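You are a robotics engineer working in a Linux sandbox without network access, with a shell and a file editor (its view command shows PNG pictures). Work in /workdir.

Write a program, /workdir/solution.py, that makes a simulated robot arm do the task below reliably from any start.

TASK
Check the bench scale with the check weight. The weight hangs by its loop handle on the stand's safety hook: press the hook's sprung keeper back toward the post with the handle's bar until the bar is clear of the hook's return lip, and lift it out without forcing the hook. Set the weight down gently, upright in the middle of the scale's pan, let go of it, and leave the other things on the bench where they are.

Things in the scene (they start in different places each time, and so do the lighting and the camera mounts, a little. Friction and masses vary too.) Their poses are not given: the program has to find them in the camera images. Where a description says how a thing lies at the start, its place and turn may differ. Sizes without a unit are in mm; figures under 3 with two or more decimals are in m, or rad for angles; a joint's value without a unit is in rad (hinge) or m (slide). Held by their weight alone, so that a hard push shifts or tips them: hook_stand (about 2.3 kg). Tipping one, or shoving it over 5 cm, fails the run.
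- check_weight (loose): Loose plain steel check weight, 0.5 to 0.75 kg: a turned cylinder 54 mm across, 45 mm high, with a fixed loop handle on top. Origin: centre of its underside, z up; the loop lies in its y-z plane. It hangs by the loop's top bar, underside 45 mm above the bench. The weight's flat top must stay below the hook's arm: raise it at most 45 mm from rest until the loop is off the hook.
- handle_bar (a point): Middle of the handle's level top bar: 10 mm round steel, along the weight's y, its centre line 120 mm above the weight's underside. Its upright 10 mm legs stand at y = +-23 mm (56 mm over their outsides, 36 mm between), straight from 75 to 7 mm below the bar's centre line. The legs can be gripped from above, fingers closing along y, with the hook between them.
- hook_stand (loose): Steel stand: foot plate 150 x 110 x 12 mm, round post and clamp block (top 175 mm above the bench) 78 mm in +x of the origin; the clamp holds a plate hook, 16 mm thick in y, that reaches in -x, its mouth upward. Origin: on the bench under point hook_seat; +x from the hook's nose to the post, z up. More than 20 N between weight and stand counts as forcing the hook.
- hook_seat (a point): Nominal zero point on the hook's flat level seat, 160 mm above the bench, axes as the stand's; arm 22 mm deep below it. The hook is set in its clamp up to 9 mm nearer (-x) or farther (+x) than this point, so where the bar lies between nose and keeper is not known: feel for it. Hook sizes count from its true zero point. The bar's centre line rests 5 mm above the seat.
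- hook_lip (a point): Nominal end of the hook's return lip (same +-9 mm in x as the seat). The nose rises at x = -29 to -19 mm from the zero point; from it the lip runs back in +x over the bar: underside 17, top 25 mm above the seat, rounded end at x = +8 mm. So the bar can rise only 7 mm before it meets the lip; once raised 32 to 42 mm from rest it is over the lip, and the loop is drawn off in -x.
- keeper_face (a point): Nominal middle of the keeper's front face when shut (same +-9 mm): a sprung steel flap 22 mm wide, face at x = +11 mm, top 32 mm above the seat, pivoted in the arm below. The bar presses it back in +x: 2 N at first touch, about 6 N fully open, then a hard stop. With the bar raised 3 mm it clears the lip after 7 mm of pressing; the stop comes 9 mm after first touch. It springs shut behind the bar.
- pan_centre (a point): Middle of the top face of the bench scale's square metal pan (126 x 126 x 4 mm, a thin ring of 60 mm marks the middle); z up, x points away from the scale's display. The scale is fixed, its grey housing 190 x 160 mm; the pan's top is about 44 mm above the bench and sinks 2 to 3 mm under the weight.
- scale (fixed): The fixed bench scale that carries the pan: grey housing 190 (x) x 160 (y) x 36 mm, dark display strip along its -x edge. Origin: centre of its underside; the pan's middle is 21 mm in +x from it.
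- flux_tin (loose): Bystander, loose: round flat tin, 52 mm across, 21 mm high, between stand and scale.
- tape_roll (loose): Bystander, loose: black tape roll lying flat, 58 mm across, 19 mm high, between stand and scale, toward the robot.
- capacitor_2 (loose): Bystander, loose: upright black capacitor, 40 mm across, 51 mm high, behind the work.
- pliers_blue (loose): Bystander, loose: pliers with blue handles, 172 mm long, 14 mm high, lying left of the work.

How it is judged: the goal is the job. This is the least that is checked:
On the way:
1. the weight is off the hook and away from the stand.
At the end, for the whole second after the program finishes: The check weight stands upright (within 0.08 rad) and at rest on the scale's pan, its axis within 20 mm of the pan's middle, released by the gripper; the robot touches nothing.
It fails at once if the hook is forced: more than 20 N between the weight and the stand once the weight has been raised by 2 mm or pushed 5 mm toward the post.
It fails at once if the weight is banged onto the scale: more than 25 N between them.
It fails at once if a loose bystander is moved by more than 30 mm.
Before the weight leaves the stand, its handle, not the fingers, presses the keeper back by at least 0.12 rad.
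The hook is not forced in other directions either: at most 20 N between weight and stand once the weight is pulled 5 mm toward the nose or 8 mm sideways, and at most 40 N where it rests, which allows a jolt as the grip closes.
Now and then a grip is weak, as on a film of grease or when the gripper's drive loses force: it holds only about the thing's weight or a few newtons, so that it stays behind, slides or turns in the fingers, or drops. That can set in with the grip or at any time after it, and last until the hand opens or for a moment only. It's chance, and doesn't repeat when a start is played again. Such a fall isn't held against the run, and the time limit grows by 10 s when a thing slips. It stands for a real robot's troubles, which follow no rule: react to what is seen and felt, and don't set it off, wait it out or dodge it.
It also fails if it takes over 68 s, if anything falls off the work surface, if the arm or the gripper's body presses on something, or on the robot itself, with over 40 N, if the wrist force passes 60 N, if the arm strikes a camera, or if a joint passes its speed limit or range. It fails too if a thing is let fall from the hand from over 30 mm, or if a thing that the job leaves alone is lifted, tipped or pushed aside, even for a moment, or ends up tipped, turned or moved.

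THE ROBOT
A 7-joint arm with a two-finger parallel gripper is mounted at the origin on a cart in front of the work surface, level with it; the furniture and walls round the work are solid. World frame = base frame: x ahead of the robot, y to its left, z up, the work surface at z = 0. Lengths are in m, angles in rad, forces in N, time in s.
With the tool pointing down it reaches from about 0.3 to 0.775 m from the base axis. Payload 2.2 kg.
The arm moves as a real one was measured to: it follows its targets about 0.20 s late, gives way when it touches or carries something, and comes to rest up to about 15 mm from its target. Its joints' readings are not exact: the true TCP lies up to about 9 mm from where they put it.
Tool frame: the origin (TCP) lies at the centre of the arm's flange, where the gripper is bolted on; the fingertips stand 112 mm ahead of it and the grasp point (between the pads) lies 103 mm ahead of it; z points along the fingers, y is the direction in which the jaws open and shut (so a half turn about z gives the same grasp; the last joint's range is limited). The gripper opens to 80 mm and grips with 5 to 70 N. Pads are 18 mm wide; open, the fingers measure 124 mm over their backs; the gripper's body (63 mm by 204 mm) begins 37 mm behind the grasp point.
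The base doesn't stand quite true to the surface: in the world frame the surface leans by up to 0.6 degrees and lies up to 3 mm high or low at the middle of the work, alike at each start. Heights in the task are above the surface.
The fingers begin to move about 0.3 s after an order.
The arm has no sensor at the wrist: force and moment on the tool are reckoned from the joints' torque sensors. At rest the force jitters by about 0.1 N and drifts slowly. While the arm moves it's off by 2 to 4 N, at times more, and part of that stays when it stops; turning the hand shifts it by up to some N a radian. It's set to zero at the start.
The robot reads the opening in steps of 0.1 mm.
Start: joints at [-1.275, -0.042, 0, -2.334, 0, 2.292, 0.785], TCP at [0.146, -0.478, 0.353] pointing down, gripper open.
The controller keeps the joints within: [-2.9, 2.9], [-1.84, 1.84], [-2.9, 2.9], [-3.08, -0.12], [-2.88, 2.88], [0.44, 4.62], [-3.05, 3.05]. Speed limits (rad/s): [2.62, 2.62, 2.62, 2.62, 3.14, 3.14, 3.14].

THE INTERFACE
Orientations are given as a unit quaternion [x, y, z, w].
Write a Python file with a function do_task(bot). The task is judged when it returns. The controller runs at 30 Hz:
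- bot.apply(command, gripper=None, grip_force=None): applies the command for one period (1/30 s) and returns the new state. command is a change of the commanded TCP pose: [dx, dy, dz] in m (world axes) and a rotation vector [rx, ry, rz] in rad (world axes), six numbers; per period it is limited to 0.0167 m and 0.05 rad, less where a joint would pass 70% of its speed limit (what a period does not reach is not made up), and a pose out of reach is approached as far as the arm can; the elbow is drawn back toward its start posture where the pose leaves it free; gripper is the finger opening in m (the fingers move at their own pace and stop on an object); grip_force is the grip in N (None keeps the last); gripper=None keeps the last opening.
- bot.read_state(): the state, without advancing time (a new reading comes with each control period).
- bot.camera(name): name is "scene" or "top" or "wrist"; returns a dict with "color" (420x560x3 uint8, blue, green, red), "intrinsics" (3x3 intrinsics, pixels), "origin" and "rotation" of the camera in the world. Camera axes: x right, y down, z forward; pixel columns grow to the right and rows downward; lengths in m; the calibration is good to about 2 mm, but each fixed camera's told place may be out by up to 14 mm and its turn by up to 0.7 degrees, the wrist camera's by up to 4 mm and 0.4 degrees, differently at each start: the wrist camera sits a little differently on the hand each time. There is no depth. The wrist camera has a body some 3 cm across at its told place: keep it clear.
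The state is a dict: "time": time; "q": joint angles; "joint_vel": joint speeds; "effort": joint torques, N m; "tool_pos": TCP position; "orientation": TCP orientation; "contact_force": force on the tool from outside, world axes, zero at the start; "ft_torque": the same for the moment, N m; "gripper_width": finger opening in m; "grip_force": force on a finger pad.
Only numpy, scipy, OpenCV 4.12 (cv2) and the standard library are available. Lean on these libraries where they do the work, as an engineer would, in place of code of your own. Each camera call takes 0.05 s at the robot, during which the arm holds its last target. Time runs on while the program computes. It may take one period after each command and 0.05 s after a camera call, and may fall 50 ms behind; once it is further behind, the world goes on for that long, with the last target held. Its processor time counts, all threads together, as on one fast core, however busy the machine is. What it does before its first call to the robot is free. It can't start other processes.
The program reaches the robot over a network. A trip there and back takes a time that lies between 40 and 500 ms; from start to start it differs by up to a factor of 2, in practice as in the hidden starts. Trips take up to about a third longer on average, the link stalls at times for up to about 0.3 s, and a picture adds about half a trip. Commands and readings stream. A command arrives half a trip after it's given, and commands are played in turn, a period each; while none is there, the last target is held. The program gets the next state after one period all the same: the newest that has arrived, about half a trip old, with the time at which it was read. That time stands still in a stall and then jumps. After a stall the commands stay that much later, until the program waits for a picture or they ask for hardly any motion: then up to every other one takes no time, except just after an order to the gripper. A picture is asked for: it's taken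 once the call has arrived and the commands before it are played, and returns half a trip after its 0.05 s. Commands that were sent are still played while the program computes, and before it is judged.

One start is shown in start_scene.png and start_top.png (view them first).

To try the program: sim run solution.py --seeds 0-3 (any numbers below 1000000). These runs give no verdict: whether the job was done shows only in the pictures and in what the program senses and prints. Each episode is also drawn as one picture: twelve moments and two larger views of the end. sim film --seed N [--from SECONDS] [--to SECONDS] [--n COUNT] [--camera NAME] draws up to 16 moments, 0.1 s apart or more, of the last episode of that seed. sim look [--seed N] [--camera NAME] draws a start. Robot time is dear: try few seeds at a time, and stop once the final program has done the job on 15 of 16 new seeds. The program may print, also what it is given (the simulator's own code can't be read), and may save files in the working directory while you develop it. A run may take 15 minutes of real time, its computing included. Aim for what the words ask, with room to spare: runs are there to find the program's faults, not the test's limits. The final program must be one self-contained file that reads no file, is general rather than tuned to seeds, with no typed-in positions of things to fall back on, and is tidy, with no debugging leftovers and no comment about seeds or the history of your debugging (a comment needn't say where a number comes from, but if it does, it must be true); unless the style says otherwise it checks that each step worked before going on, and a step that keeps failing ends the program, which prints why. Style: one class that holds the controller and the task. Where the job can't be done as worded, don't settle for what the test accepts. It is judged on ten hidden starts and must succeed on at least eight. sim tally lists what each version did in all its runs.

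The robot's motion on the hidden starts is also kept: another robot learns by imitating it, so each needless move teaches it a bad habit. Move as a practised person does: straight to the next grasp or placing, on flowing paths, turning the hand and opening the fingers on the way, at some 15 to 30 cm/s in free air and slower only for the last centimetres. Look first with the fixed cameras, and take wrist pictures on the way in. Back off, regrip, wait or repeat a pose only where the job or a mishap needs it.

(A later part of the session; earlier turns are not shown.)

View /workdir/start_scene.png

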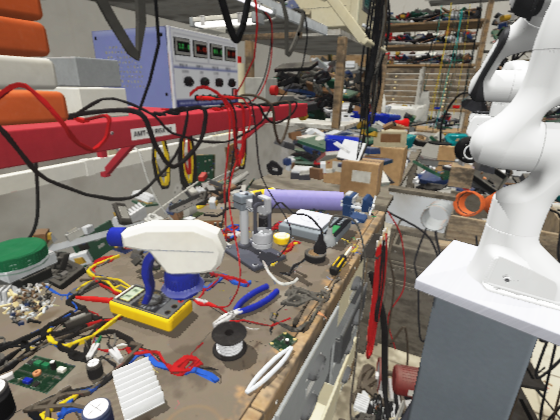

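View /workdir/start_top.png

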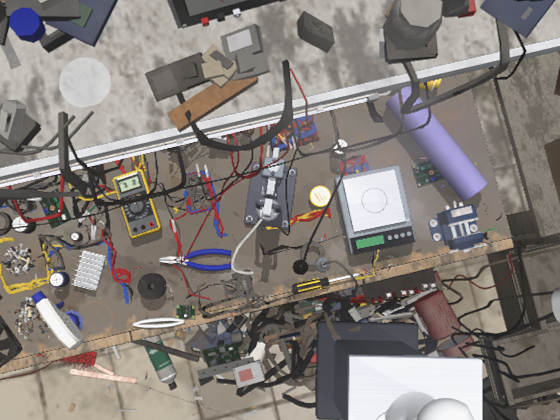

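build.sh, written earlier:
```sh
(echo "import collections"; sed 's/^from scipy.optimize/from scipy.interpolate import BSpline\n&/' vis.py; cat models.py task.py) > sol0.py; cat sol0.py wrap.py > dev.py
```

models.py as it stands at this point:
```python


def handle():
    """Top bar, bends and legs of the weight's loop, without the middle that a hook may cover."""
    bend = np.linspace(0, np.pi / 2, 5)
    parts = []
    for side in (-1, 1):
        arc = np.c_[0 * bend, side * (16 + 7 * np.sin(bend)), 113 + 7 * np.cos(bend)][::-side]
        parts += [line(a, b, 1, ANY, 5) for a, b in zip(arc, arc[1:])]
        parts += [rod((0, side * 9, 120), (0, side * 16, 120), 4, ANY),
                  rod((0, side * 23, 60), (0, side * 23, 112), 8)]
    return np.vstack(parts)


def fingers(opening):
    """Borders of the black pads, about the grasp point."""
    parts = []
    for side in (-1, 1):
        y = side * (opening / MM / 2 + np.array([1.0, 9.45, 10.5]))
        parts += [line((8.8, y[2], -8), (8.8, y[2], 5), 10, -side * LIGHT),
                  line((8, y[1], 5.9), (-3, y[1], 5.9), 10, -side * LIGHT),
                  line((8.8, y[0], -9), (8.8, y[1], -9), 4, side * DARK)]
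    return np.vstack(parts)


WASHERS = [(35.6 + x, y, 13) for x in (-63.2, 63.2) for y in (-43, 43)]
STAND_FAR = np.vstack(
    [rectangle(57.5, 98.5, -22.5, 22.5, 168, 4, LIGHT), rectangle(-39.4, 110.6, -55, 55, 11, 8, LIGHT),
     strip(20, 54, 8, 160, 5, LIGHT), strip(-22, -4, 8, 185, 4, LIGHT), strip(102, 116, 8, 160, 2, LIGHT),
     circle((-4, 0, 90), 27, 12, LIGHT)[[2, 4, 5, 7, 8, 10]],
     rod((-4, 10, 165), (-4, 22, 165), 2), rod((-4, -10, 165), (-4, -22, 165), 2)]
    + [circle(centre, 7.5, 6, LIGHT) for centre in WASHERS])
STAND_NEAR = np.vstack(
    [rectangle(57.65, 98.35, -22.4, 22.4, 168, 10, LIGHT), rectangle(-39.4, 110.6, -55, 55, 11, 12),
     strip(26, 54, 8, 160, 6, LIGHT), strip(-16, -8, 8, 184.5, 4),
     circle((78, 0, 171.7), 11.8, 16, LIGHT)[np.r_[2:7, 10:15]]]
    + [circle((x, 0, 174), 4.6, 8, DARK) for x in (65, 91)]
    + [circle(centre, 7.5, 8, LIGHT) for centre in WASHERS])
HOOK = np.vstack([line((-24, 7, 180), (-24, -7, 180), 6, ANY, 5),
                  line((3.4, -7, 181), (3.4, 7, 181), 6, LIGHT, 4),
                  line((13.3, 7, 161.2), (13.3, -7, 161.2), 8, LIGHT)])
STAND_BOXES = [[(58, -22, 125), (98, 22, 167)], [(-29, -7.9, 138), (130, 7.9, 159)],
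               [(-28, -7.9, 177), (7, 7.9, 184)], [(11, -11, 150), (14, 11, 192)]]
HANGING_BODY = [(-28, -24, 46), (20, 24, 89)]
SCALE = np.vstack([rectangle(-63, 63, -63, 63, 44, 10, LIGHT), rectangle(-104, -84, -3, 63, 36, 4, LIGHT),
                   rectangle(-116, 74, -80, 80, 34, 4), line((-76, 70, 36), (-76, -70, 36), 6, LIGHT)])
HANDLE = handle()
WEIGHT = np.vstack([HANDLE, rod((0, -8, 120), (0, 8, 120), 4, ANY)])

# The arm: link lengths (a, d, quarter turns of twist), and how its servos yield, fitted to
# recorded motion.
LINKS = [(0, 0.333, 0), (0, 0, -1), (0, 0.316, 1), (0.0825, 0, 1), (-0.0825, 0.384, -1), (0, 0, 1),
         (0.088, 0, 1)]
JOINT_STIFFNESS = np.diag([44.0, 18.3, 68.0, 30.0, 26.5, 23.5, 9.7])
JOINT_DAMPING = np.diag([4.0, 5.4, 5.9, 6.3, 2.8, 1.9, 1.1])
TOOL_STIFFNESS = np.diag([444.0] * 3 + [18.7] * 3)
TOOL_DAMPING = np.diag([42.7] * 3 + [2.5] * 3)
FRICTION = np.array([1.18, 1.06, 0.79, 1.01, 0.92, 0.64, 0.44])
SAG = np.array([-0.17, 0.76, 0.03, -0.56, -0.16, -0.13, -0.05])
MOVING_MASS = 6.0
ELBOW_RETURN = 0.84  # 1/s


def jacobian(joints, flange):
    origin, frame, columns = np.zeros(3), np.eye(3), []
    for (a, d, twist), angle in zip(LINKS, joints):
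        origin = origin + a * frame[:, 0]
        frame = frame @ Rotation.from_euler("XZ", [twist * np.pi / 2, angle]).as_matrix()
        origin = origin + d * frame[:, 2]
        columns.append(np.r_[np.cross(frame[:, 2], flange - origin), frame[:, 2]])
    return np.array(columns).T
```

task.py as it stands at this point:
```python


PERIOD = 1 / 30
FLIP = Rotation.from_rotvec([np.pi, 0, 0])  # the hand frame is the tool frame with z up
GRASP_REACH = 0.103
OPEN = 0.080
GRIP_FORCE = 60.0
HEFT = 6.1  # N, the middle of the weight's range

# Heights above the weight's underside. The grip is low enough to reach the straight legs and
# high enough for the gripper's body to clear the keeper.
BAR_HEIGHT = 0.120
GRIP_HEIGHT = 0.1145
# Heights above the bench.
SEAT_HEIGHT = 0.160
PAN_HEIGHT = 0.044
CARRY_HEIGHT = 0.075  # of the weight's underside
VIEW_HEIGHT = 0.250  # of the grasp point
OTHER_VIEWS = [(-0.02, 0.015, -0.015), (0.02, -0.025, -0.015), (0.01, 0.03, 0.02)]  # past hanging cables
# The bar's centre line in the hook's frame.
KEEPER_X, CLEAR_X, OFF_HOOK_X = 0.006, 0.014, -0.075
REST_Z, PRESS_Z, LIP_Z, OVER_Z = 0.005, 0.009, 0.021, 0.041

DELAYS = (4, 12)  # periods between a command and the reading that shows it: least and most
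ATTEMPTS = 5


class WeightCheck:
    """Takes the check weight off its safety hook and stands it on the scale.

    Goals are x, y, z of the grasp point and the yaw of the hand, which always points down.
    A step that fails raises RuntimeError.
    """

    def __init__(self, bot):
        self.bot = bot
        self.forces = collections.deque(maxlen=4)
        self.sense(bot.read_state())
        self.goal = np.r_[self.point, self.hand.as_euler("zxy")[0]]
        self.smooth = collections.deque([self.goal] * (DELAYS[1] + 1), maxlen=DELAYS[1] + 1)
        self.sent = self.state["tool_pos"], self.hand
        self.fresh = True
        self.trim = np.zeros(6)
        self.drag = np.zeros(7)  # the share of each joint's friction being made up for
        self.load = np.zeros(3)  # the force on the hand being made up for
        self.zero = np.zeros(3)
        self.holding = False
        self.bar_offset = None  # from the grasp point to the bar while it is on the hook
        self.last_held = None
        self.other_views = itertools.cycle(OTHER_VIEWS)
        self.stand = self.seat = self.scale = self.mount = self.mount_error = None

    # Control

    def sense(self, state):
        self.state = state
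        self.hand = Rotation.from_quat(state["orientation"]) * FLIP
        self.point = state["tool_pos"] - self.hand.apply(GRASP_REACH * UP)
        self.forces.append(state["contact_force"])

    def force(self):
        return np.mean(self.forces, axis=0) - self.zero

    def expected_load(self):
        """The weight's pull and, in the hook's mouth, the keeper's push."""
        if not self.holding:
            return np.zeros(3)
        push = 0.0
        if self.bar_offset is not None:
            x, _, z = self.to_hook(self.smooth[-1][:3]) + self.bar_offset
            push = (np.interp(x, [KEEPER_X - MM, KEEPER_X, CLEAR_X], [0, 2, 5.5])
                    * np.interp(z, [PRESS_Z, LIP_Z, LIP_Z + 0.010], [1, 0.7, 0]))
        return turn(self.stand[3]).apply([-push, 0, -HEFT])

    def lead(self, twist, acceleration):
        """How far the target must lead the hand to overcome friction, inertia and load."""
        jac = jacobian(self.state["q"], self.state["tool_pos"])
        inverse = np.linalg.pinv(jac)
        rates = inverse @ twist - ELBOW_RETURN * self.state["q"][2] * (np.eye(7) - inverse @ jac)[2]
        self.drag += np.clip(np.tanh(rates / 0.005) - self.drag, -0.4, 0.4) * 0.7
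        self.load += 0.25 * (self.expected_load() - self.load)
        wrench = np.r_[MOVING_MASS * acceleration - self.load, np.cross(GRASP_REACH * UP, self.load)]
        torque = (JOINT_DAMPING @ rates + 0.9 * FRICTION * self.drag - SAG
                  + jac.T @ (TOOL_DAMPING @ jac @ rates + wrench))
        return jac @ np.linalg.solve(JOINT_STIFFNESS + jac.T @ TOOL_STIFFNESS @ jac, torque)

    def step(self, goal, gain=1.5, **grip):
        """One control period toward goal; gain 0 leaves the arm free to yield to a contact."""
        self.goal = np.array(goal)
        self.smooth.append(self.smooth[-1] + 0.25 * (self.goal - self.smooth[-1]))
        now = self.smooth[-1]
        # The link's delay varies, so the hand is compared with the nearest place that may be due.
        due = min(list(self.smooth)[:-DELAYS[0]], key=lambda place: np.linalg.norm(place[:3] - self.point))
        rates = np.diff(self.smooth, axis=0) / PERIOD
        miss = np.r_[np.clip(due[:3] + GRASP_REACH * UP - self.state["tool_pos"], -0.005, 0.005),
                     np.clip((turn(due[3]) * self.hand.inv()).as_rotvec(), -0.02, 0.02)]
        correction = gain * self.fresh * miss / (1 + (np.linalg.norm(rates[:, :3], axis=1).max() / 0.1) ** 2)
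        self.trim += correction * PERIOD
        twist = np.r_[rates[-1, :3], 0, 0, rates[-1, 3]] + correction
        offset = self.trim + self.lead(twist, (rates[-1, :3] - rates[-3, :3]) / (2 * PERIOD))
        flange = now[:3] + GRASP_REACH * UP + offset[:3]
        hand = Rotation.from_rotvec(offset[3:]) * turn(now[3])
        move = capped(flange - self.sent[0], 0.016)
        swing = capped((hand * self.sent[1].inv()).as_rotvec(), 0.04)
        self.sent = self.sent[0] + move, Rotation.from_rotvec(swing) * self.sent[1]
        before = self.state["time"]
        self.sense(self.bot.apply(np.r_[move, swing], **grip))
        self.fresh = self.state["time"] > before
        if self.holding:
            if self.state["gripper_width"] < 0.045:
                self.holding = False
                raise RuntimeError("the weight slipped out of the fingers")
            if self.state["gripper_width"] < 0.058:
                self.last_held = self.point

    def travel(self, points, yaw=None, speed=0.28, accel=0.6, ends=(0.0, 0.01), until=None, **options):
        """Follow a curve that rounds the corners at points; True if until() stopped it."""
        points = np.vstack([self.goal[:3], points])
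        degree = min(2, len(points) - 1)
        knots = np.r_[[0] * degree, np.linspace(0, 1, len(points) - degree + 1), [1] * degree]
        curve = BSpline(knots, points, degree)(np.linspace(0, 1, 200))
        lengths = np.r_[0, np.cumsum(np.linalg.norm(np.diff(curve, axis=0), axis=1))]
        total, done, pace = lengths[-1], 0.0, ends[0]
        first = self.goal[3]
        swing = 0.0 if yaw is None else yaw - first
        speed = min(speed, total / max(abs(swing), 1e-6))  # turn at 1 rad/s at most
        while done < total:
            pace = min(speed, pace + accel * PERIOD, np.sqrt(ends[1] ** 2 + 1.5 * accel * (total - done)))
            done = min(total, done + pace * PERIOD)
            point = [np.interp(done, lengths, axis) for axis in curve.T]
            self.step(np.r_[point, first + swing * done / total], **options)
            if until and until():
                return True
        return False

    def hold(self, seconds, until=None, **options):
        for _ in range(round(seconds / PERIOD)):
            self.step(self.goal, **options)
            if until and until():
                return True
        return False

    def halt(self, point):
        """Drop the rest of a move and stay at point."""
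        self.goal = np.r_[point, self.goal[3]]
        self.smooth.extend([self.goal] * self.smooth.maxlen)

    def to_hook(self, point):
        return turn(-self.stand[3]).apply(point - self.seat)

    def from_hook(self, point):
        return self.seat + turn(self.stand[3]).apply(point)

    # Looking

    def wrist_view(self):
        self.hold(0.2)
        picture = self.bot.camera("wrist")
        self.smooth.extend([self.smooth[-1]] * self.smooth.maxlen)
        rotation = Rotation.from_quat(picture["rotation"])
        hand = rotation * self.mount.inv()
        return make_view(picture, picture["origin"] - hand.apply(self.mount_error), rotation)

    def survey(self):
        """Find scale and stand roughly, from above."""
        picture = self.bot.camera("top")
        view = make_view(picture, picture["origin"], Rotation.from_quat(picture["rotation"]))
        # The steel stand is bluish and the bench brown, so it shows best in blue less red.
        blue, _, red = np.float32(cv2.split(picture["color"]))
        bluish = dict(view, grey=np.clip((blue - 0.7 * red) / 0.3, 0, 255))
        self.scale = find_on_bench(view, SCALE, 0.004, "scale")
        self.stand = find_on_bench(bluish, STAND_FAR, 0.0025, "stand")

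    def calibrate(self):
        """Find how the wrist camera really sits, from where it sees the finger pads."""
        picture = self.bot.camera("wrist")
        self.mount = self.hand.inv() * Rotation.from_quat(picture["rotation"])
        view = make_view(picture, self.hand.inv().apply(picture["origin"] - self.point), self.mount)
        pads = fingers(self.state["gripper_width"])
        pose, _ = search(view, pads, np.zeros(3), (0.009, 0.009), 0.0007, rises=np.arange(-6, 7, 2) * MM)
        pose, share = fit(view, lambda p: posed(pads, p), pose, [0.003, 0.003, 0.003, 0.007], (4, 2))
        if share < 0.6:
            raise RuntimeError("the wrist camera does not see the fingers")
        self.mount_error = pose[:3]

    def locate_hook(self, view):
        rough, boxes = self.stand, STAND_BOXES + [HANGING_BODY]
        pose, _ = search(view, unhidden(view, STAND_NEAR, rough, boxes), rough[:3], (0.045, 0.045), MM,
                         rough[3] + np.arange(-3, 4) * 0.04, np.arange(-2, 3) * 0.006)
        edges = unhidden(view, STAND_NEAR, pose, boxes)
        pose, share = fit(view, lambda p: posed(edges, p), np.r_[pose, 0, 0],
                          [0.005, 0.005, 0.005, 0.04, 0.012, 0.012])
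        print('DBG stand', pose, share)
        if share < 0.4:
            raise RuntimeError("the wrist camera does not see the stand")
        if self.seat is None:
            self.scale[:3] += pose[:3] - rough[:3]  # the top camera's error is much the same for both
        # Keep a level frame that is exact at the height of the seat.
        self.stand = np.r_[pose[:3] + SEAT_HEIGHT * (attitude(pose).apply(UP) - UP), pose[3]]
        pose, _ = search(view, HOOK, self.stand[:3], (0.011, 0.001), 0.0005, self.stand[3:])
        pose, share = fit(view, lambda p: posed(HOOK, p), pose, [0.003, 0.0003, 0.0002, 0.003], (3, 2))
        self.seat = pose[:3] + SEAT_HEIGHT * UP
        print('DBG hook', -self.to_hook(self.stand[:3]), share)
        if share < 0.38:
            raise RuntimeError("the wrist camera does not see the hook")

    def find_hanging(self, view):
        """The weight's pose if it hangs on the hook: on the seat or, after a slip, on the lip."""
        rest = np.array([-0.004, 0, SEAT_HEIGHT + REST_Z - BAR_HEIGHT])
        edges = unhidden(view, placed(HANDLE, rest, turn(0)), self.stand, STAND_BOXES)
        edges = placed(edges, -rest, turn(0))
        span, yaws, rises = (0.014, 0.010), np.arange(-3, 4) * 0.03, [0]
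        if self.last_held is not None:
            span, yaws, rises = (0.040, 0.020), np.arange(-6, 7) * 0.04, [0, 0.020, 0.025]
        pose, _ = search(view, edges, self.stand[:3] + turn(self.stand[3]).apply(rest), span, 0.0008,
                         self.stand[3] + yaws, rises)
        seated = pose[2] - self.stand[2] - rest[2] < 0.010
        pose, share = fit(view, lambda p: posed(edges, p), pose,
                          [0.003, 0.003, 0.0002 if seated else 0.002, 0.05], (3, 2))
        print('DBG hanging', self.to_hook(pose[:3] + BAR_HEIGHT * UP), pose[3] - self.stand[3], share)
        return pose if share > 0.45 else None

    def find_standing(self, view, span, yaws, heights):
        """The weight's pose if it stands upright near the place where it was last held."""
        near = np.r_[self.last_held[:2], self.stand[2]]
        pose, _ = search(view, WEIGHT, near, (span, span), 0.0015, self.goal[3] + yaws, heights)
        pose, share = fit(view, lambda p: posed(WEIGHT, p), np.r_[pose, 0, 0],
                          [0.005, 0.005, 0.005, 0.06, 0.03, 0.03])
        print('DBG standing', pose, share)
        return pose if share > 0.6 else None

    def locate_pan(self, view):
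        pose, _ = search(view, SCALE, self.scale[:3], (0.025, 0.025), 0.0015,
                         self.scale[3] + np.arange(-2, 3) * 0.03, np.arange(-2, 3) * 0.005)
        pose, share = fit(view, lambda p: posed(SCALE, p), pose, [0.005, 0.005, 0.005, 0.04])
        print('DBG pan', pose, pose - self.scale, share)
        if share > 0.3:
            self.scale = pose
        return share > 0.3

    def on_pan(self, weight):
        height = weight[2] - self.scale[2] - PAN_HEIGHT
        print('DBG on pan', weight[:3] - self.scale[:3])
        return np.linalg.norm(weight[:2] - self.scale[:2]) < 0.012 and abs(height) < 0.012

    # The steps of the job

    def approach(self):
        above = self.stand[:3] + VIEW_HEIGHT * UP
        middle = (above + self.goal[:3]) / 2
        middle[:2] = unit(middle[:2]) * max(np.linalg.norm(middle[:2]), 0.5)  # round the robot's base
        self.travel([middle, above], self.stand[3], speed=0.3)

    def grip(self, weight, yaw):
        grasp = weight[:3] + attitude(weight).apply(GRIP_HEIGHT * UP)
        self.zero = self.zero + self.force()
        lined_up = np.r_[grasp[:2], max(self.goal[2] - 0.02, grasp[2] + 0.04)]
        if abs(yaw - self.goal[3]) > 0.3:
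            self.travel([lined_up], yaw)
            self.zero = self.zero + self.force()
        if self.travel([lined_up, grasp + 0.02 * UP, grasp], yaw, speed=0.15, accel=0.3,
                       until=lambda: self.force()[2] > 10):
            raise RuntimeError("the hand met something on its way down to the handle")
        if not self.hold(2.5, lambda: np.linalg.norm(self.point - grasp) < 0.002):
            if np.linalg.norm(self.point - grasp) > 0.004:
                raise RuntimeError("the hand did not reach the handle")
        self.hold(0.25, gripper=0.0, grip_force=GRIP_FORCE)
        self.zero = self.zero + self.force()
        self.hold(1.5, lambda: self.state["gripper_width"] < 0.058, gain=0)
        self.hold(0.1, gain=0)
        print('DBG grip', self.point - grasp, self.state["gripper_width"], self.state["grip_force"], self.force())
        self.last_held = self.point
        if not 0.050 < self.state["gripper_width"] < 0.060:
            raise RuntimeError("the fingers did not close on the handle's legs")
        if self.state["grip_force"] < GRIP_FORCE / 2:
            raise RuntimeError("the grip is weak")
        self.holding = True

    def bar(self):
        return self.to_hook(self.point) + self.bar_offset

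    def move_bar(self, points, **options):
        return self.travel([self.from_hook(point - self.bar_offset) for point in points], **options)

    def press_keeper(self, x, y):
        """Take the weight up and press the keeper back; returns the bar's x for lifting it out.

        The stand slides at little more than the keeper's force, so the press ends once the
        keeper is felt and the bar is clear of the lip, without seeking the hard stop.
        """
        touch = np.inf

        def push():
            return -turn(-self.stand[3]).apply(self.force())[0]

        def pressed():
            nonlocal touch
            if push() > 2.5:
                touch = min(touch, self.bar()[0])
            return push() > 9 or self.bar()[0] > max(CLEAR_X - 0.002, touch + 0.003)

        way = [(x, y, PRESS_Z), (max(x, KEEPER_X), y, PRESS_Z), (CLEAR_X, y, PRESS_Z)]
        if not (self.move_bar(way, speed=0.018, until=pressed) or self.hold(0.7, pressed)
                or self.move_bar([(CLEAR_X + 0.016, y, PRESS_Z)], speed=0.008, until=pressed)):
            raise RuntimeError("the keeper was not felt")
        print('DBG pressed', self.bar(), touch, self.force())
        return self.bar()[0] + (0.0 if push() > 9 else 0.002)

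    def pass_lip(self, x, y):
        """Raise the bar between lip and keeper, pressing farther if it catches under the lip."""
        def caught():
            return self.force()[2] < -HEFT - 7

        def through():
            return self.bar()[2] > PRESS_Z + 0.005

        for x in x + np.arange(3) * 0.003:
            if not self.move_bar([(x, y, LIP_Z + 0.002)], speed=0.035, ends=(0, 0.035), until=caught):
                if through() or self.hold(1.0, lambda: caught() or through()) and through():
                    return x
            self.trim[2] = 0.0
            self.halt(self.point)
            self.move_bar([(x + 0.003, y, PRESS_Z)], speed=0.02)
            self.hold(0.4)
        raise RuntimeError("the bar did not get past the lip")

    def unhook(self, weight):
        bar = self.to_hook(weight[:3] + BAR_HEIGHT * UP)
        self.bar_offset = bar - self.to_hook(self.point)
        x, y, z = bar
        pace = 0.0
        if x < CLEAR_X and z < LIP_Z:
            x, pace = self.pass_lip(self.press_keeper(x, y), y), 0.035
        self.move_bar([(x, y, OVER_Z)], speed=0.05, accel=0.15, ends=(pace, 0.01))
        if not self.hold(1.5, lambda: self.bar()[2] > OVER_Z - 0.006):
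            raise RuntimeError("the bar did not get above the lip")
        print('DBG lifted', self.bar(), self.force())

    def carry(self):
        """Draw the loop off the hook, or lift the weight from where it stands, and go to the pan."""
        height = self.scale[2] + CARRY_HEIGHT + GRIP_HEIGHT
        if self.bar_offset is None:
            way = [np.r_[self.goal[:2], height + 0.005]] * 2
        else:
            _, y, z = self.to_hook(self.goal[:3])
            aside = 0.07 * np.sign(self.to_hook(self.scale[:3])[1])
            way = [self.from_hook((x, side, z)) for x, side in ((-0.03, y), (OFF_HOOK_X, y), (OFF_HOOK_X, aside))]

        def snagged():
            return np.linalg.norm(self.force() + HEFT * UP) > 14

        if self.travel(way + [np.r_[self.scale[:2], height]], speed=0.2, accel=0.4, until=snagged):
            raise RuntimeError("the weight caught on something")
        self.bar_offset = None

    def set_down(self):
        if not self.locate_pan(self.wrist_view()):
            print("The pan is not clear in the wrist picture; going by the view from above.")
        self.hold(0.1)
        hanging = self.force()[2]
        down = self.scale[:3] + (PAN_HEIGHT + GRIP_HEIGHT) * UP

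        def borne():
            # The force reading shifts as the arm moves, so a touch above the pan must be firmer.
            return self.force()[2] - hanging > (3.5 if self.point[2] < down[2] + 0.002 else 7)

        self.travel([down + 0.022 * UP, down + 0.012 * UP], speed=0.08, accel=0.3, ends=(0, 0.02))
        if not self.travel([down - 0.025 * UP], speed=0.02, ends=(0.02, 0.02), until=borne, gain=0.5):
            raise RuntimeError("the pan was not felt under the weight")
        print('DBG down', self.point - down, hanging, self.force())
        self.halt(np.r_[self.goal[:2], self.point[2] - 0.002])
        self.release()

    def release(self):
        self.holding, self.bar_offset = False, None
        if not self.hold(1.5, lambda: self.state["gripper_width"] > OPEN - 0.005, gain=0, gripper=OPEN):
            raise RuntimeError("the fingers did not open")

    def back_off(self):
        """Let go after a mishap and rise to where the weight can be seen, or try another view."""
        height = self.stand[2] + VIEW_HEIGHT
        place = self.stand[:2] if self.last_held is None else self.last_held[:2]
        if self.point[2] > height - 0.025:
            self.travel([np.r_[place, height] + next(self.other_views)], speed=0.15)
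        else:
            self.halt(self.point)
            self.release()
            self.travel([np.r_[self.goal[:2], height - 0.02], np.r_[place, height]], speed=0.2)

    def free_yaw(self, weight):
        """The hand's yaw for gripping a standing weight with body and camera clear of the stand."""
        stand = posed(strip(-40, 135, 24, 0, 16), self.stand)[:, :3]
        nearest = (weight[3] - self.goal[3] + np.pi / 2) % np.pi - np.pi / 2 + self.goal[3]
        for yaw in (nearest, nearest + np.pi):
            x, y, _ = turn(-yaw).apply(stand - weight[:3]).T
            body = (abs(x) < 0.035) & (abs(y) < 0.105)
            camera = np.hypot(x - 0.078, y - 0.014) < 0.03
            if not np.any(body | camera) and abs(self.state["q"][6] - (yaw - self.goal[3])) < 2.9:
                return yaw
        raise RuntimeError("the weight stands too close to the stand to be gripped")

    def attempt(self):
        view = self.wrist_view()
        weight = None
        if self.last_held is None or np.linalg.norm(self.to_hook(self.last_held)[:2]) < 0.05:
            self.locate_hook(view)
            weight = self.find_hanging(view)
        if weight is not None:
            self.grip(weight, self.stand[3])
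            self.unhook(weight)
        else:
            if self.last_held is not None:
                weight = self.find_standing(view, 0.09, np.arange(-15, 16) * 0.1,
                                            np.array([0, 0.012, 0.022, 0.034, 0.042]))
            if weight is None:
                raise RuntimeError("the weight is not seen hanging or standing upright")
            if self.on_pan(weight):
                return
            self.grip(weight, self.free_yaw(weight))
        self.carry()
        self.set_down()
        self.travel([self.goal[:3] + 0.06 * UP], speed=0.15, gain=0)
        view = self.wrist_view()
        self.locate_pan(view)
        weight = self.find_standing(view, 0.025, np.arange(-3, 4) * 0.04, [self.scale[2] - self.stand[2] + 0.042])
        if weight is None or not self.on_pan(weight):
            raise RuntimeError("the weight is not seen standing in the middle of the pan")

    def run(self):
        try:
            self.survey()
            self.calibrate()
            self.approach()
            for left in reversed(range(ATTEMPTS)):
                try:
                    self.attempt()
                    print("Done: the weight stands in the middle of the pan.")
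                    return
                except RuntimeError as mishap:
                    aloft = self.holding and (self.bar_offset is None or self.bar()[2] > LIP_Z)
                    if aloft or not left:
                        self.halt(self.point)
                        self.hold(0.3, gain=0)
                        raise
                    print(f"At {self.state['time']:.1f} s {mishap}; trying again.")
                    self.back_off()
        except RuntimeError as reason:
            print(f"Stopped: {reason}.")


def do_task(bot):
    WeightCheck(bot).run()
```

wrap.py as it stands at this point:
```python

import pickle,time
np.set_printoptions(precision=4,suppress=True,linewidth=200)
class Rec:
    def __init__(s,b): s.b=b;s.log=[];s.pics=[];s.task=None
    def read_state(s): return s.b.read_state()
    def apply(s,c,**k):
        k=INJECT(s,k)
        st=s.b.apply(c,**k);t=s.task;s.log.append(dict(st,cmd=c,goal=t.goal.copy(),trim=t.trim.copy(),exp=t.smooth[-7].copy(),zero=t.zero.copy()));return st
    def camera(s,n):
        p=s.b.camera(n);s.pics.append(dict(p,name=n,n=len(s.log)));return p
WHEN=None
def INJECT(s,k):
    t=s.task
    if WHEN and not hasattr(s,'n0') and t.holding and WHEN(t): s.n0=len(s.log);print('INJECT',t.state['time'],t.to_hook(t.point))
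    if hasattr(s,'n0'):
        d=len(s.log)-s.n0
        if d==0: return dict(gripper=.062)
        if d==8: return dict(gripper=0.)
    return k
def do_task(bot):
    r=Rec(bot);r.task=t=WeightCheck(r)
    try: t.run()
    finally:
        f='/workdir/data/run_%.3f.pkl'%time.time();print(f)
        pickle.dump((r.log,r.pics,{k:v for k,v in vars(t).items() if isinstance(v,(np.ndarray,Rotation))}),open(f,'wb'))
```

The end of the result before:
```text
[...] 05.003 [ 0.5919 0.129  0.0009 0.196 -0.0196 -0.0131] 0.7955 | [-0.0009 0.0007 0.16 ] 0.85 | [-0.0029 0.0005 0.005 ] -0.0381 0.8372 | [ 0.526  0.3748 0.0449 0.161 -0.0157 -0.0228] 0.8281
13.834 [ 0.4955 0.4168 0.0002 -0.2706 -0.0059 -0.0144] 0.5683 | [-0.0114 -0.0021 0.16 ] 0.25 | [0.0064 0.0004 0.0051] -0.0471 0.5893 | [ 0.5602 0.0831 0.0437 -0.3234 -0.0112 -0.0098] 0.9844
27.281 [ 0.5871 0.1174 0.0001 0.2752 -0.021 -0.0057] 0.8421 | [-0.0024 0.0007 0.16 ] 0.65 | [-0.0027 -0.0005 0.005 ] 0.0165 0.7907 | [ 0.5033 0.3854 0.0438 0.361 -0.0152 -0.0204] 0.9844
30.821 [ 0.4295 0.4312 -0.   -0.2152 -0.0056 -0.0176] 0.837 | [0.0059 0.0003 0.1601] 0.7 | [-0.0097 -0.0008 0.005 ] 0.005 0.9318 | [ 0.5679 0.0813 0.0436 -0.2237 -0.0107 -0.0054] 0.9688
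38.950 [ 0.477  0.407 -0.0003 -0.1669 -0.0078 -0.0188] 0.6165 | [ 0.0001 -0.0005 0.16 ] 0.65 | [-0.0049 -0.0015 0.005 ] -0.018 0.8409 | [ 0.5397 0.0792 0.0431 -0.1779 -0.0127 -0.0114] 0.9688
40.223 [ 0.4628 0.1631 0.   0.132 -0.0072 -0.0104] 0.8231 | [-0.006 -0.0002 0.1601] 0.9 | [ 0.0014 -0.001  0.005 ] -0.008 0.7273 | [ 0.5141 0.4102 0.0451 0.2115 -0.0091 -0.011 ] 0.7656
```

```bash
cd /workdir; python3 - <<'E'
def rep(a,b):
    global s
    assert a in s,a
    s=s.replace(a,b)
def between(a,b,new):
    global s
    i=s.index(a);j=s.index(b,i);s=s[:i]+new+s[j:]
s=open('models.py').read()
rep("line((3.4, -7, 181), (3.4, 7, 181)","line((3.9, -7, 181), (3.9, 7, 181)")
open('models.py','w').write(s)
s=open('task.py').read()
rep("(0.011, 0.001), 0.0005","(0.011, 0.0035), 0.0005")
rep("""        pose, share = fit(view, lambda p: posed(HOOK, p), pose, [0.003, 0.0003, 0.0002, 0.003], (3, 2))
        self.seat = pose[:3] + SEAT_HEIGHT * UP
""","""        along = turn(self.stand[3]).apply([1, 0, 0])
        (shift,), share = fit(view, lambda p: posed(HOOK, self.stand + np.r_[p * along, 0]),
                              [(pose[:3] - self.stand[:3]) @ along], [0.003], (3, 2))
        self.seat = self.stand[:3] + shift * along + SEAT_HEIGHT * UP
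""")
between("    def grip(","    def bar(",'''    def reach(self, weight, yaw):
        """Bring the open fingers down on both sides of the handle."""
        grasp = weight[:3] + attitude(weight).apply(GRIP_HEIGHT * UP)
        lined_up = np.r_[grasp[:2], max(self.goal[2] - 0.02, grasp[2] + 0.04)]
        if abs(yaw - self.goal[3]) > 0.3:
            self.travel([lined_up], yaw)
        self.tare()
        if self.travel([lined_up, grasp + 0.02 * UP, grasp], yaw, speed=0.15, accel=0.3,
                       until=lambda: self.force()[2] > 10):
            raise RuntimeError("the hand met something on its way down to the handle")
        self.hold(2.5, lambda: np.linalg.norm(self.point - grasp) < 0.002)
        if np.linalg.norm(self.point - grasp) > 0.004:
            raise RuntimeError("the hand did not reach the handle")
        print('DBG reach', self.point - grasp)

    def firm(self):
        return self.state["grip_force"] > GRIP_FORCE / 2

    def grip(self):
        self.last_held = self.point
        for _ in range(2):
            self.hold(0.25, gripper=0.0, grip_force=GRIP_FORCE)
            self.tare()
            self.hold(1.5, lambda: self.state["gripper_width"] < 0.058, gain=0)
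            self.hold(0.1, gain=0)
            if not 0.050 < self.state["gripper_width"] < 0.060:
                raise RuntimeError("the fingers did not close on the handle's legs")
            if self.firm() or self.hold(0.15, self.firm, gain=0):
                self.holding = True
                return
            print(f"At {self.state['time']:.1f} s the grip is weak; gripping again.")
            self.release()
        raise RuntimeError("the grip stays weak")

''')
rep("            self.grip(weight, self.stand[3])\n","            self.reach(weight, self.stand[3])\n            self.grip()\n")
rep("            self.grip(weight, self.free_yaw(weight))\n","            self.reach(weight, self.free_yaw(weight))\n            self.grip()\n")
rep("    def expected_load","    def tare(self):\n        self.zero = np.mean(self.forces, axis=0)\n\n    def expected_load")
rep("""            nonlocal touch
""","""            nonlocal touch
            if not self.firm():
                raise RuntimeError("the grip went weak")
""")
open('task.py','w').write(s)
s=open('wrap.py').read()
rep("""        if d==0: return dict(gripper=.062)
        if d==8: return dict(gripper=0.)""","""        if d==0: return dict(gripper=.060)
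        if d==4: return dict(gripper=0.)""")
open('wrap.py','w').write(s)
E
sh build.sh; python3 off.py | cut -d'|' -f2 | tr '\n' ' '
inj(){ sed "s/^WHEN=None/WHEN=lambda t:$2/" dev.py > inj$1.py; sim run inj$1.py --seeds $1; }
inj 9 'np.linalg.norm(t.point[:2]-t.seat[:2])>.03'; inj 11 't.bar_offset is not None and t.bar()[2]>.027'; inj 13 'np.linalg.norm(t.point[:2]-t.scale[:2])<.13'
```

```text
 [-0.0087 0.   0.16 ] 0.8   [-0.0035 0.   0.16 ] 0.7   [-0.0071 -0.   0.16 ] 1.0   [ 0.0035 -0.   0.16 ] 0.7   [ 0.0008 -0.   0.16 ] 0.55   [-0.0046 0.   0.16 ] 0.6   [-0.0009 -0.   0.16 ] 1.0   [-0.0009 -0.   0.16 ] 0.9   [0.0062 0.   0.16 ] 0.4   [-0.0006 -0.   0.16 ] 0.45   [-0.0009 0.   0.16 ] 0.55   [-0.0113 0.   0.16 ] 0.2   [-0.003 -0.   0.16 ] 0.6   [ 0.0059 -0.   0.16 ] 1.0   [0.0002 0.   0.16 ] 0.95   [-0.006 0.   0.16 ] 0.65  seed 9: ran (18.11 s, 0.78 s of it while the program computed)
  peaks (forces smoothed over 0.04 s; joint_speed as a share of its limit): {'wrist_N': 7.28, 'joint_speed': 0.29}
  printed:
    DBG stand [ 0.4734  0.4549 -0.0002 -0.271  -0.012  -0.024 ] 0.9318181818181818
    DBG hook [-0.0035  0.      0.16  ] 0.55
    DBG hanging [-0.0007  0.0008  0.005 ] 0.0537984348873759 0.7619047619047619
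    DBG reach [-0.0002 -0.0007  0.0013]
    DBG pressed [ 0.0124 -0.      0.0105] 0.007134609578949813 [-5.926   0.6774 -6.8779]
    DBG lifted [0.013  0.0024 0.0358] [-1.3336  0.3266 -6.4161]
    INJECT 9.975 [-0.0328  0.0033  0.0335]
    At 10.7 s the weight slipped out of the fingers; trying again.
    DBG standing [ 0.392   0.4021  0.0003 -0.2919 -0.0116 -0.0161] 0.921875
    DBG on pan [-0.1594  0.3149  0.0004]
    At 12.7 s the weight stands too close to the stand to be gripped; trying again.
    DBG standing [ 0.3924  0.4037 -0.0047 -0.1299 -0.0038 -0.    ] 0.703125
    DBG on pan [-0.159   0.3165 -0.0046]
    At 13.6 s the weight stands too close to the stand to be gripped; trying again.
    DBG standing [ 0.3917  0.4023 -0.0012 -0.2873 -0.015  -0.0221] 0.96875
    DBG on pan [-0.1598  0.3151 -0.0011]
    At 14.9 s the weight stands too close to the stand to be gripped; trying again.
    DBG standing [ 0.3911  0.4017  0.0007 -0.2849 -0.0117 -0.0023] 0.890625
    DBG on pan [-0.1603  0.3145  0.0008]
    Stopped: the weight stands too close to the stand to be gripped.
    /workdir/data/run_1799223268.209.pkl
seed 9 drawn, picture: /workdir/pics/film_22_9.png
1 run
seed 11: ran (25.11 s, 0.28 s of it while the program computed)
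  peaks (forces smoothed over 0.04 s; joint_speed as a share of its limit): {'wrist_N': 6.74, 'joint_speed': 0.25}
  printed:
    DBG stand [ 0.4349  0.0774 -0.0006  0.0761 -0.0171 -0.002 ] 0.7272727272727273
    DBG hook [-0.0004  0.      0.16  ] 0.65
    DBG hanging [-0.0043 -0.0013  0.0051] -0.02252406873816601 0.7916666666666666
    DBG reach [ 0.0015  0.0011 -0.0006]
    DBG pressed [ 0.0125 -0.0012  0.0101] 0.006422416996834835 [-5.8748  0.0593 -4.8717]
    INJECT 9.3667 [ 0.0149 -0.0013  0.0232]
    DBG lifted [ 0.014  -0.0023  0.0353] [-2.1494  1.2593 -6.7567]
    At 10.3 s the weight slipped out of the fingers; trying again.
    DBG stand [ 0.4353  0.0771 -0.0004  0.0743 -0.0183 -0.0048] 0.8478260869565217
    DBG hook [-0.0002 -0.      0.16  ] 0.8
    DBG hanging [ 0.0055 -0.0039  0.005 ] -0.00695396615720742 0.7619047619047619
    DBG reach [ 0.002  -0.0002 -0.    ]
    DBG pressed [ 0.0121 -0.0041  0.01  ] 0.007086280805341233 [-4.0362 -0.6744 -7.4644]
    DBG lifted [ 0.0134 -0.0039  0.0366] [-1.106  -0.9308 -9.0634]
    DBG pan [ 0.4935  0.3699  0.0004 -0.0966] [ 0.0061  0.0025  0.0011 -0.0083] 0.6538461538461539
    DBG down [ 0.0004 -0.0004  0.0005] -8.081813453279292 [-0.7176  0.081  -4.3159]
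    DBG pan [ 0.4938  0.3689 -0.0002 -0.0955] [ 0.0002 -0.001  -0.0006  0.0012] 0.6282051282051282
    DBG standing [ 0.4977  0.3682  0.0435  0.096  -0.0167 -0.0211] 0.984375
    DBG on pan [ 0.0039 -0.0007  0.0437]
    Done: the weight stands in the middle of the pan.
    /workdir/data/run_1799223306.890.pkl
seed 11 drawn, picture: /workdir/pics/film_23_11.png
1 run
seed 13: ran (15.99 s, 0.33 s of it while the program computed)
  peaks (forces smoothed over 0.04 s; joint_speed as a share of its limit): {'wrist_N': 7.46, 'joint_speed': 0.23}
  printed:
    DBG stand [ 0.4101  0.3556  0.0002  0.0125 -0.0145 -0.0197] 0.8074074074074075
    DBG hook [-0.0054  0.      0.16  ] 0.7
    DBG hanging [ 0.0019 -0.0011  0.005 ] 0.058360380760894115 0.8571428571428571
    DBG reach [0.0008 0.0005 0.0016]
    DBG pressed [ 0.0122 -0.0028  0.0096] 0.006613176094087937 [-4.6466 -1.4646 -7.2104]
    DBG lifted [0.0128 0.0002 0.0366] [-0.0178 -0.5672 -8.5487]
    INJECT 11.2333 [ 0.0466 -0.1853  0.0326]
    DBG pan [ 0.5337  0.0883 -0.0018  0.0372] [-0.0059  0.0009 -0.0023 -0.0012] 0.6410256410256411
    At 12.2 s the weight slipped out of the fingers; trying again.
    DBG standing [ 0.5278  0.0957  0.0429  0.093  -0.0198 -0.0121] 0.859375
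    DBG on pan [-0.0059  0.0073  0.0447]
    Done: the weight stands in the middle of the pan.
    /workdir/data/run_1799223333.650.pkl
seed 13 drawn, picture: /workdir/pics/film_24_13.png
1 run
```

```bash
cd /workdir; python3 - <<'E'
def rep(a,b):
    global s
    assert a in s,a
    s=s.replace(a,b)
def between(a,b,new):
    global s
    i=s.index(a);j=s.index(b,i);s=s[:i]+new+s[j:]
s=open('task.py').read()
rep('''class WeightCheck:''','''def hand_pose(goal):
    """The flange's place and the hand's orientation for a goal."""
    hand = Rotation.from_euler("ZY", goal[3:])
    return goal[:3] + hand.apply(GRASP_REACH * UP), hand


def pose_change(start, end):
    return np.r_[end[0] - start[0], (end[1] * start[1].inv()).as_rotvec()]


class WeightCheck:''')
rep("Goals are x, y, z of the grasp point and the yaw of the hand, which always points down.","A goal is x, y, z of the grasp point, the hand's yaw, and its lean about the jaws' axis.")
rep('self.hand.as_euler("zxy")[0]]','self.hand.as_euler("ZYX")[0], 0.0]')
rep("np.cross(GRASP_REACH * UP, self.load)","np.cross(self.state[\"tool_pos\"] - self.point, self.load)")
between("        now = self.smooth[-1]\n","        before = self.state",'''        now = hand_pose(self.smooth[-1])
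        velocities = np.diff(self.smooth, axis=0)[:, :3] / PERIOD
        # The link's delay varies, so the hand is compared with the nearest place that may be due.
        due = min(list(self.smooth)[:-DELAYS[0]], key=lambda old: np.linalg.norm(old[:3] - self.point))
        miss = pose_change((self.state["tool_pos"], self.hand), hand_pose(due))
        miss = np.r_[capped(miss[:3], 0.006), capped(miss[3:], 0.02)]
        correction = gain * self.fresh * miss / (1 + (np.linalg.norm(velocities, axis=1).max() / 0.1) ** 2)
        self.trim += correction * PERIOD
        twist = pose_change(hand_pose(self.smooth[-2]), now) / PERIOD + correction
        offset = self.trim + self.lead(twist, (velocities[-1] - velocities[-3]) / (2 * PERIOD))
        change = pose_change(self.sent, (now[0] + offset[:3], Rotation.from_rotvec(offset[3:]) * now[1]))
        move, swing = capped(change[:3], 0.016), capped(change[3:], 0.04)
        self.sent = self.sent[0] + move, Rotation.from_rotvec(swing) * self.sent[1]
''')
rep("def travel(self, points, yaw=None,","def travel(self, points, angles=None,")
rep("""        first = self.goal[3]
        swing = 0.0 if yaw is None else yaw - first
        speed = min(speed, total / max(abs(swing), 1e-6))  # turn at 1 rad/s at most
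""","""        first = self.goal[3:]
        swing = np.zeros(2) if angles is None else angles - first
        speed = min(speed, 0.8 * total / max(np.linalg.norm(swing), 1e-6))  # turn at 0.8 rad/s at most
""")
rep("np.r_[point, self.goal[3]]","np.r_[point, self.goal[3:]]")
rep("[middle, above], self.stand[3],","[middle, above], (self.stand[3], 0),")
rep("def reach(self, weight, yaw)","def reach(self, weight, angles)")
rep("""        if abs(yaw - self.goal[3]) > 0.3:
            self.travel([lined_up], yaw)""","""        if np.linalg.norm(angles - self.goal[3:]) > 0.25:
            self.travel([lined_up], angles)""")
rep("grasp], yaw, speed","grasp], angles, speed")
rep("self.reach(weight, self.stand[3])","self.reach(weight, (self.stand[3], 0))")
rep("self.free_yaw(weight)","self.free_angles(weight)")
rep("np.r_[place, height]], speed=0.2)","np.r_[place, height]], (self.goal[3], 0), speed=0.2)")
rep("self.travel([self.goal[:3] + 0.06 * UP], speed","self.travel([self.goal[:3] + 0.06 * UP], (self.goal[3], 0), speed")
between("    def free_yaw","    def attempt",'''    def free_angles(self, weight):
        """Yaw and lean for gripping a standing weight with the hand and camera clear of the stand."""
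        stand = np.vstack([strip(-40, 50, 11, z, 12) for z in (110, 135, 160, 192)]
                          + [strip(55, 130, 23, z, 8) for z in (110, 135, 160, 178)])
        stand = posed(stand, self.stand)[:, :3] - weight[:3] - GRIP_HEIGHT * UP
        nearest = (weight[3] - self.goal[3] + np.pi / 2) % np.pi - np.pi / 2 + self.goal[3]
        for yaw, lean in itertools.product((nearest, nearest + np.pi), (0, -0.3, 0.3, -0.55, 0.55)):
            points = Rotation.from_euler("ZY", [yaw, lean]).inv().apply(stand)
            x, y, z = points.T
            body = (abs(x) < 0.037) & (abs(y) < 0.107) & (z > 0.031)
            jaws = (abs(x) < 0.016) & (abs(y) < 0.066) & (z > -0.012)
            camera = np.linalg.norm(points - self.camera_place, axis=1) < 0.03
            if not np.any(body | jaws | camera) and abs(self.state["q"][6] - yaw + self.goal[3]) < 2.8:
                return yaw, lean
        raise RuntimeError("the weight stands too close to the stand to be gripped")

''')
rep("""        view = make_view(picture, self.hand.inv().apply(picture["origin"] - self.point), self.mount)
""","""        self.camera_place = self.hand.inv().apply(picture["origin"] - self.point)
        view = make_view(picture, self.camera_place, self.mount)
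""")
rep("        self.stand = self.seat = self.scale = self.mount = self.mount_error = None\n","        self.stand = self.seat = self.scale = None\n        self.mount = self.camera_place = self.mount_error = None\n")
rep("share < 0.38","share < 0.33")
open('task.py','w').write(s)
E
sh build.sh;  python3 fake.py 'range(2)' | grep -E '==|Stop|At'
inj(){ sed "s/^WHEN=None/WHEN=lambda t:$2/" dev.py > inj$1.py; sim run inj$1.py --seeds $1; }
inj 9 'np.linalg.norm(t.point[:2]-t.seat[:2])>.03'; inj 14 'np.linalg.norm(t.point[:2]-t.seat[:2])>.06'
```

```text
== 0 t 15.2 peak 8.7 pan 6.7 slid 1.2
== 1 t 16.2 peak 4.6 pan 6.5 slid 0.0
seed 9: ran (25.07 s, 0.34 s of it while the program computed)
  peaks (forces smoothed over 0.04 s; joint_speed as a share of its limit): {'wrist_N': 7.39, 'joint_speed': 0.69}
  printed:
    DBG stand [ 0.4734  0.4549 -0.0002 -0.2711 -0.0122 -0.0242] 0.9242424242424242
    DBG hook [-0.0036 -0.      0.16  ] 0.5
    DBG hanging [-0.0005  0.0008  0.005 ] 0.058209049742393715 0.8809523809523809
    DBG reach [-0.0003 -0.0007  0.0018]
    DBG pressed [ 0.0128 -0.0001  0.0105] 0.007504269736946074 [-5.9037  0.6433 -6.7922]
    DBG lifted [0.0133 0.0024 0.0359] [-1.0754  0.5425 -6.2453]
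    INJECT 9.9667 [-0.0325  0.0033  0.0335]
    At 10.7 s the weight slipped out of the fingers; trying again.
    DBG standing [ 0.3932  0.404   0.0004 -0.3039 -0.0122 -0.0198] 0.890625
    DBG on pan [-0.1583  0.3168  0.0004]
    DBG reach [0.0018 0.0006 0.0002]
    DBG pan [ 0.5439  0.0913 -0.0007 -0.0401] [-0.0076  0.0041 -0.0006  0.0014] 0.3333333333333333
    DBG down [0.0013 0.     0.002 ] -7.192348736074157 [-1.7164  0.7164 -2.7753]
    DBG pan [ 0.5447  0.0893  0.0002 -0.0385] [ 0.0008 -0.0021  0.0008  0.0017] 0.5769230769230769
    DBG standing [ 0.5391  0.0942  0.0438 -0.3172 -0.0132 -0.009 ] 0.921875
    DBG on pan [-0.0056  0.0049  0.0437]
    Done: the weight stands in the middle of the pan.
    /workdir/data/run_1799223420.402.pkl
seed 9 drawn, picture: /workdir/pics/film_25_9.png
1 run
seed 14: ran (25.25 s, 0.51 s of it while the program computed)
  peaks (forces smoothed over 0.04 s; joint_speed as a share of its limit): {'wrist_N': 8.43, 'joint_speed': 0.27}
  printed:
    DBG stand [ 0.4493  0.4356 -0.      0.2083 -0.0067 -0.0183] 0.6692307692307692
    DBG hook [0.0011 0.     0.16  ] 0.65
    DBG hanging [-0.0053 -0.0018  0.005 ] 0.025855890968692452 0.8604651162790697
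    DBG reach [0.0003 0.0005 0.0017]
    DBG pressed [ 0.0122 -0.0024  0.0095] 0.006586542202766569 [-5.9006 -0.8472 -8.0493]
    DBG lifted [ 0.0125 -0.0006  0.0364] [-1.0099  0.2149 -9.8092]
    INJECT 10.5667 [-0.0624 -0.0037  0.0351]
    At 11.4 s the weight slipped out of the fingers; trying again.
    DBG standing [ 0.5358  0.3254  0.001   1.7006  0.0146 -0.0191] 0.515625
    At 13.3 s the weight is not seen hanging or standing upright; trying again.
    DBG standing [ 0.4224  0.3078  0.0022  0.2717 -0.0134 -0.0049] 0.9375
    DBG on pan [-0.1534  0.238   0.0024]
    DBG reach [0.0009 0.0001 0.0014]
    DBG pan [0.5647 0.0685 0.0009 0.1992] [-0.0111 -0.0013  0.0011 -0.0159] 0.7051282051282052
    DBG down [ 0.0016 -0.0004  0.0025] -8.675678197963057 [-1.0405  0.4685 -1.4931]
    DBG pan [ 0.5646  0.0676 -0.0025  0.2016] [-0.0001 -0.0009 -0.0034  0.0024] 0.6666666666666666
    DBG standing [ 0.5642  0.0665  0.0434  0.2354 -0.0152 -0.0097] 0.953125
    DBG on pan [-0.0004 -0.0011  0.0459]
    Done: the weight stands in the middle of the pan.
    /workdir/data/run_1799223462.605.pkl
seed 14 drawn, picture: /workdir/pics/film_26_14.png
1 run
```

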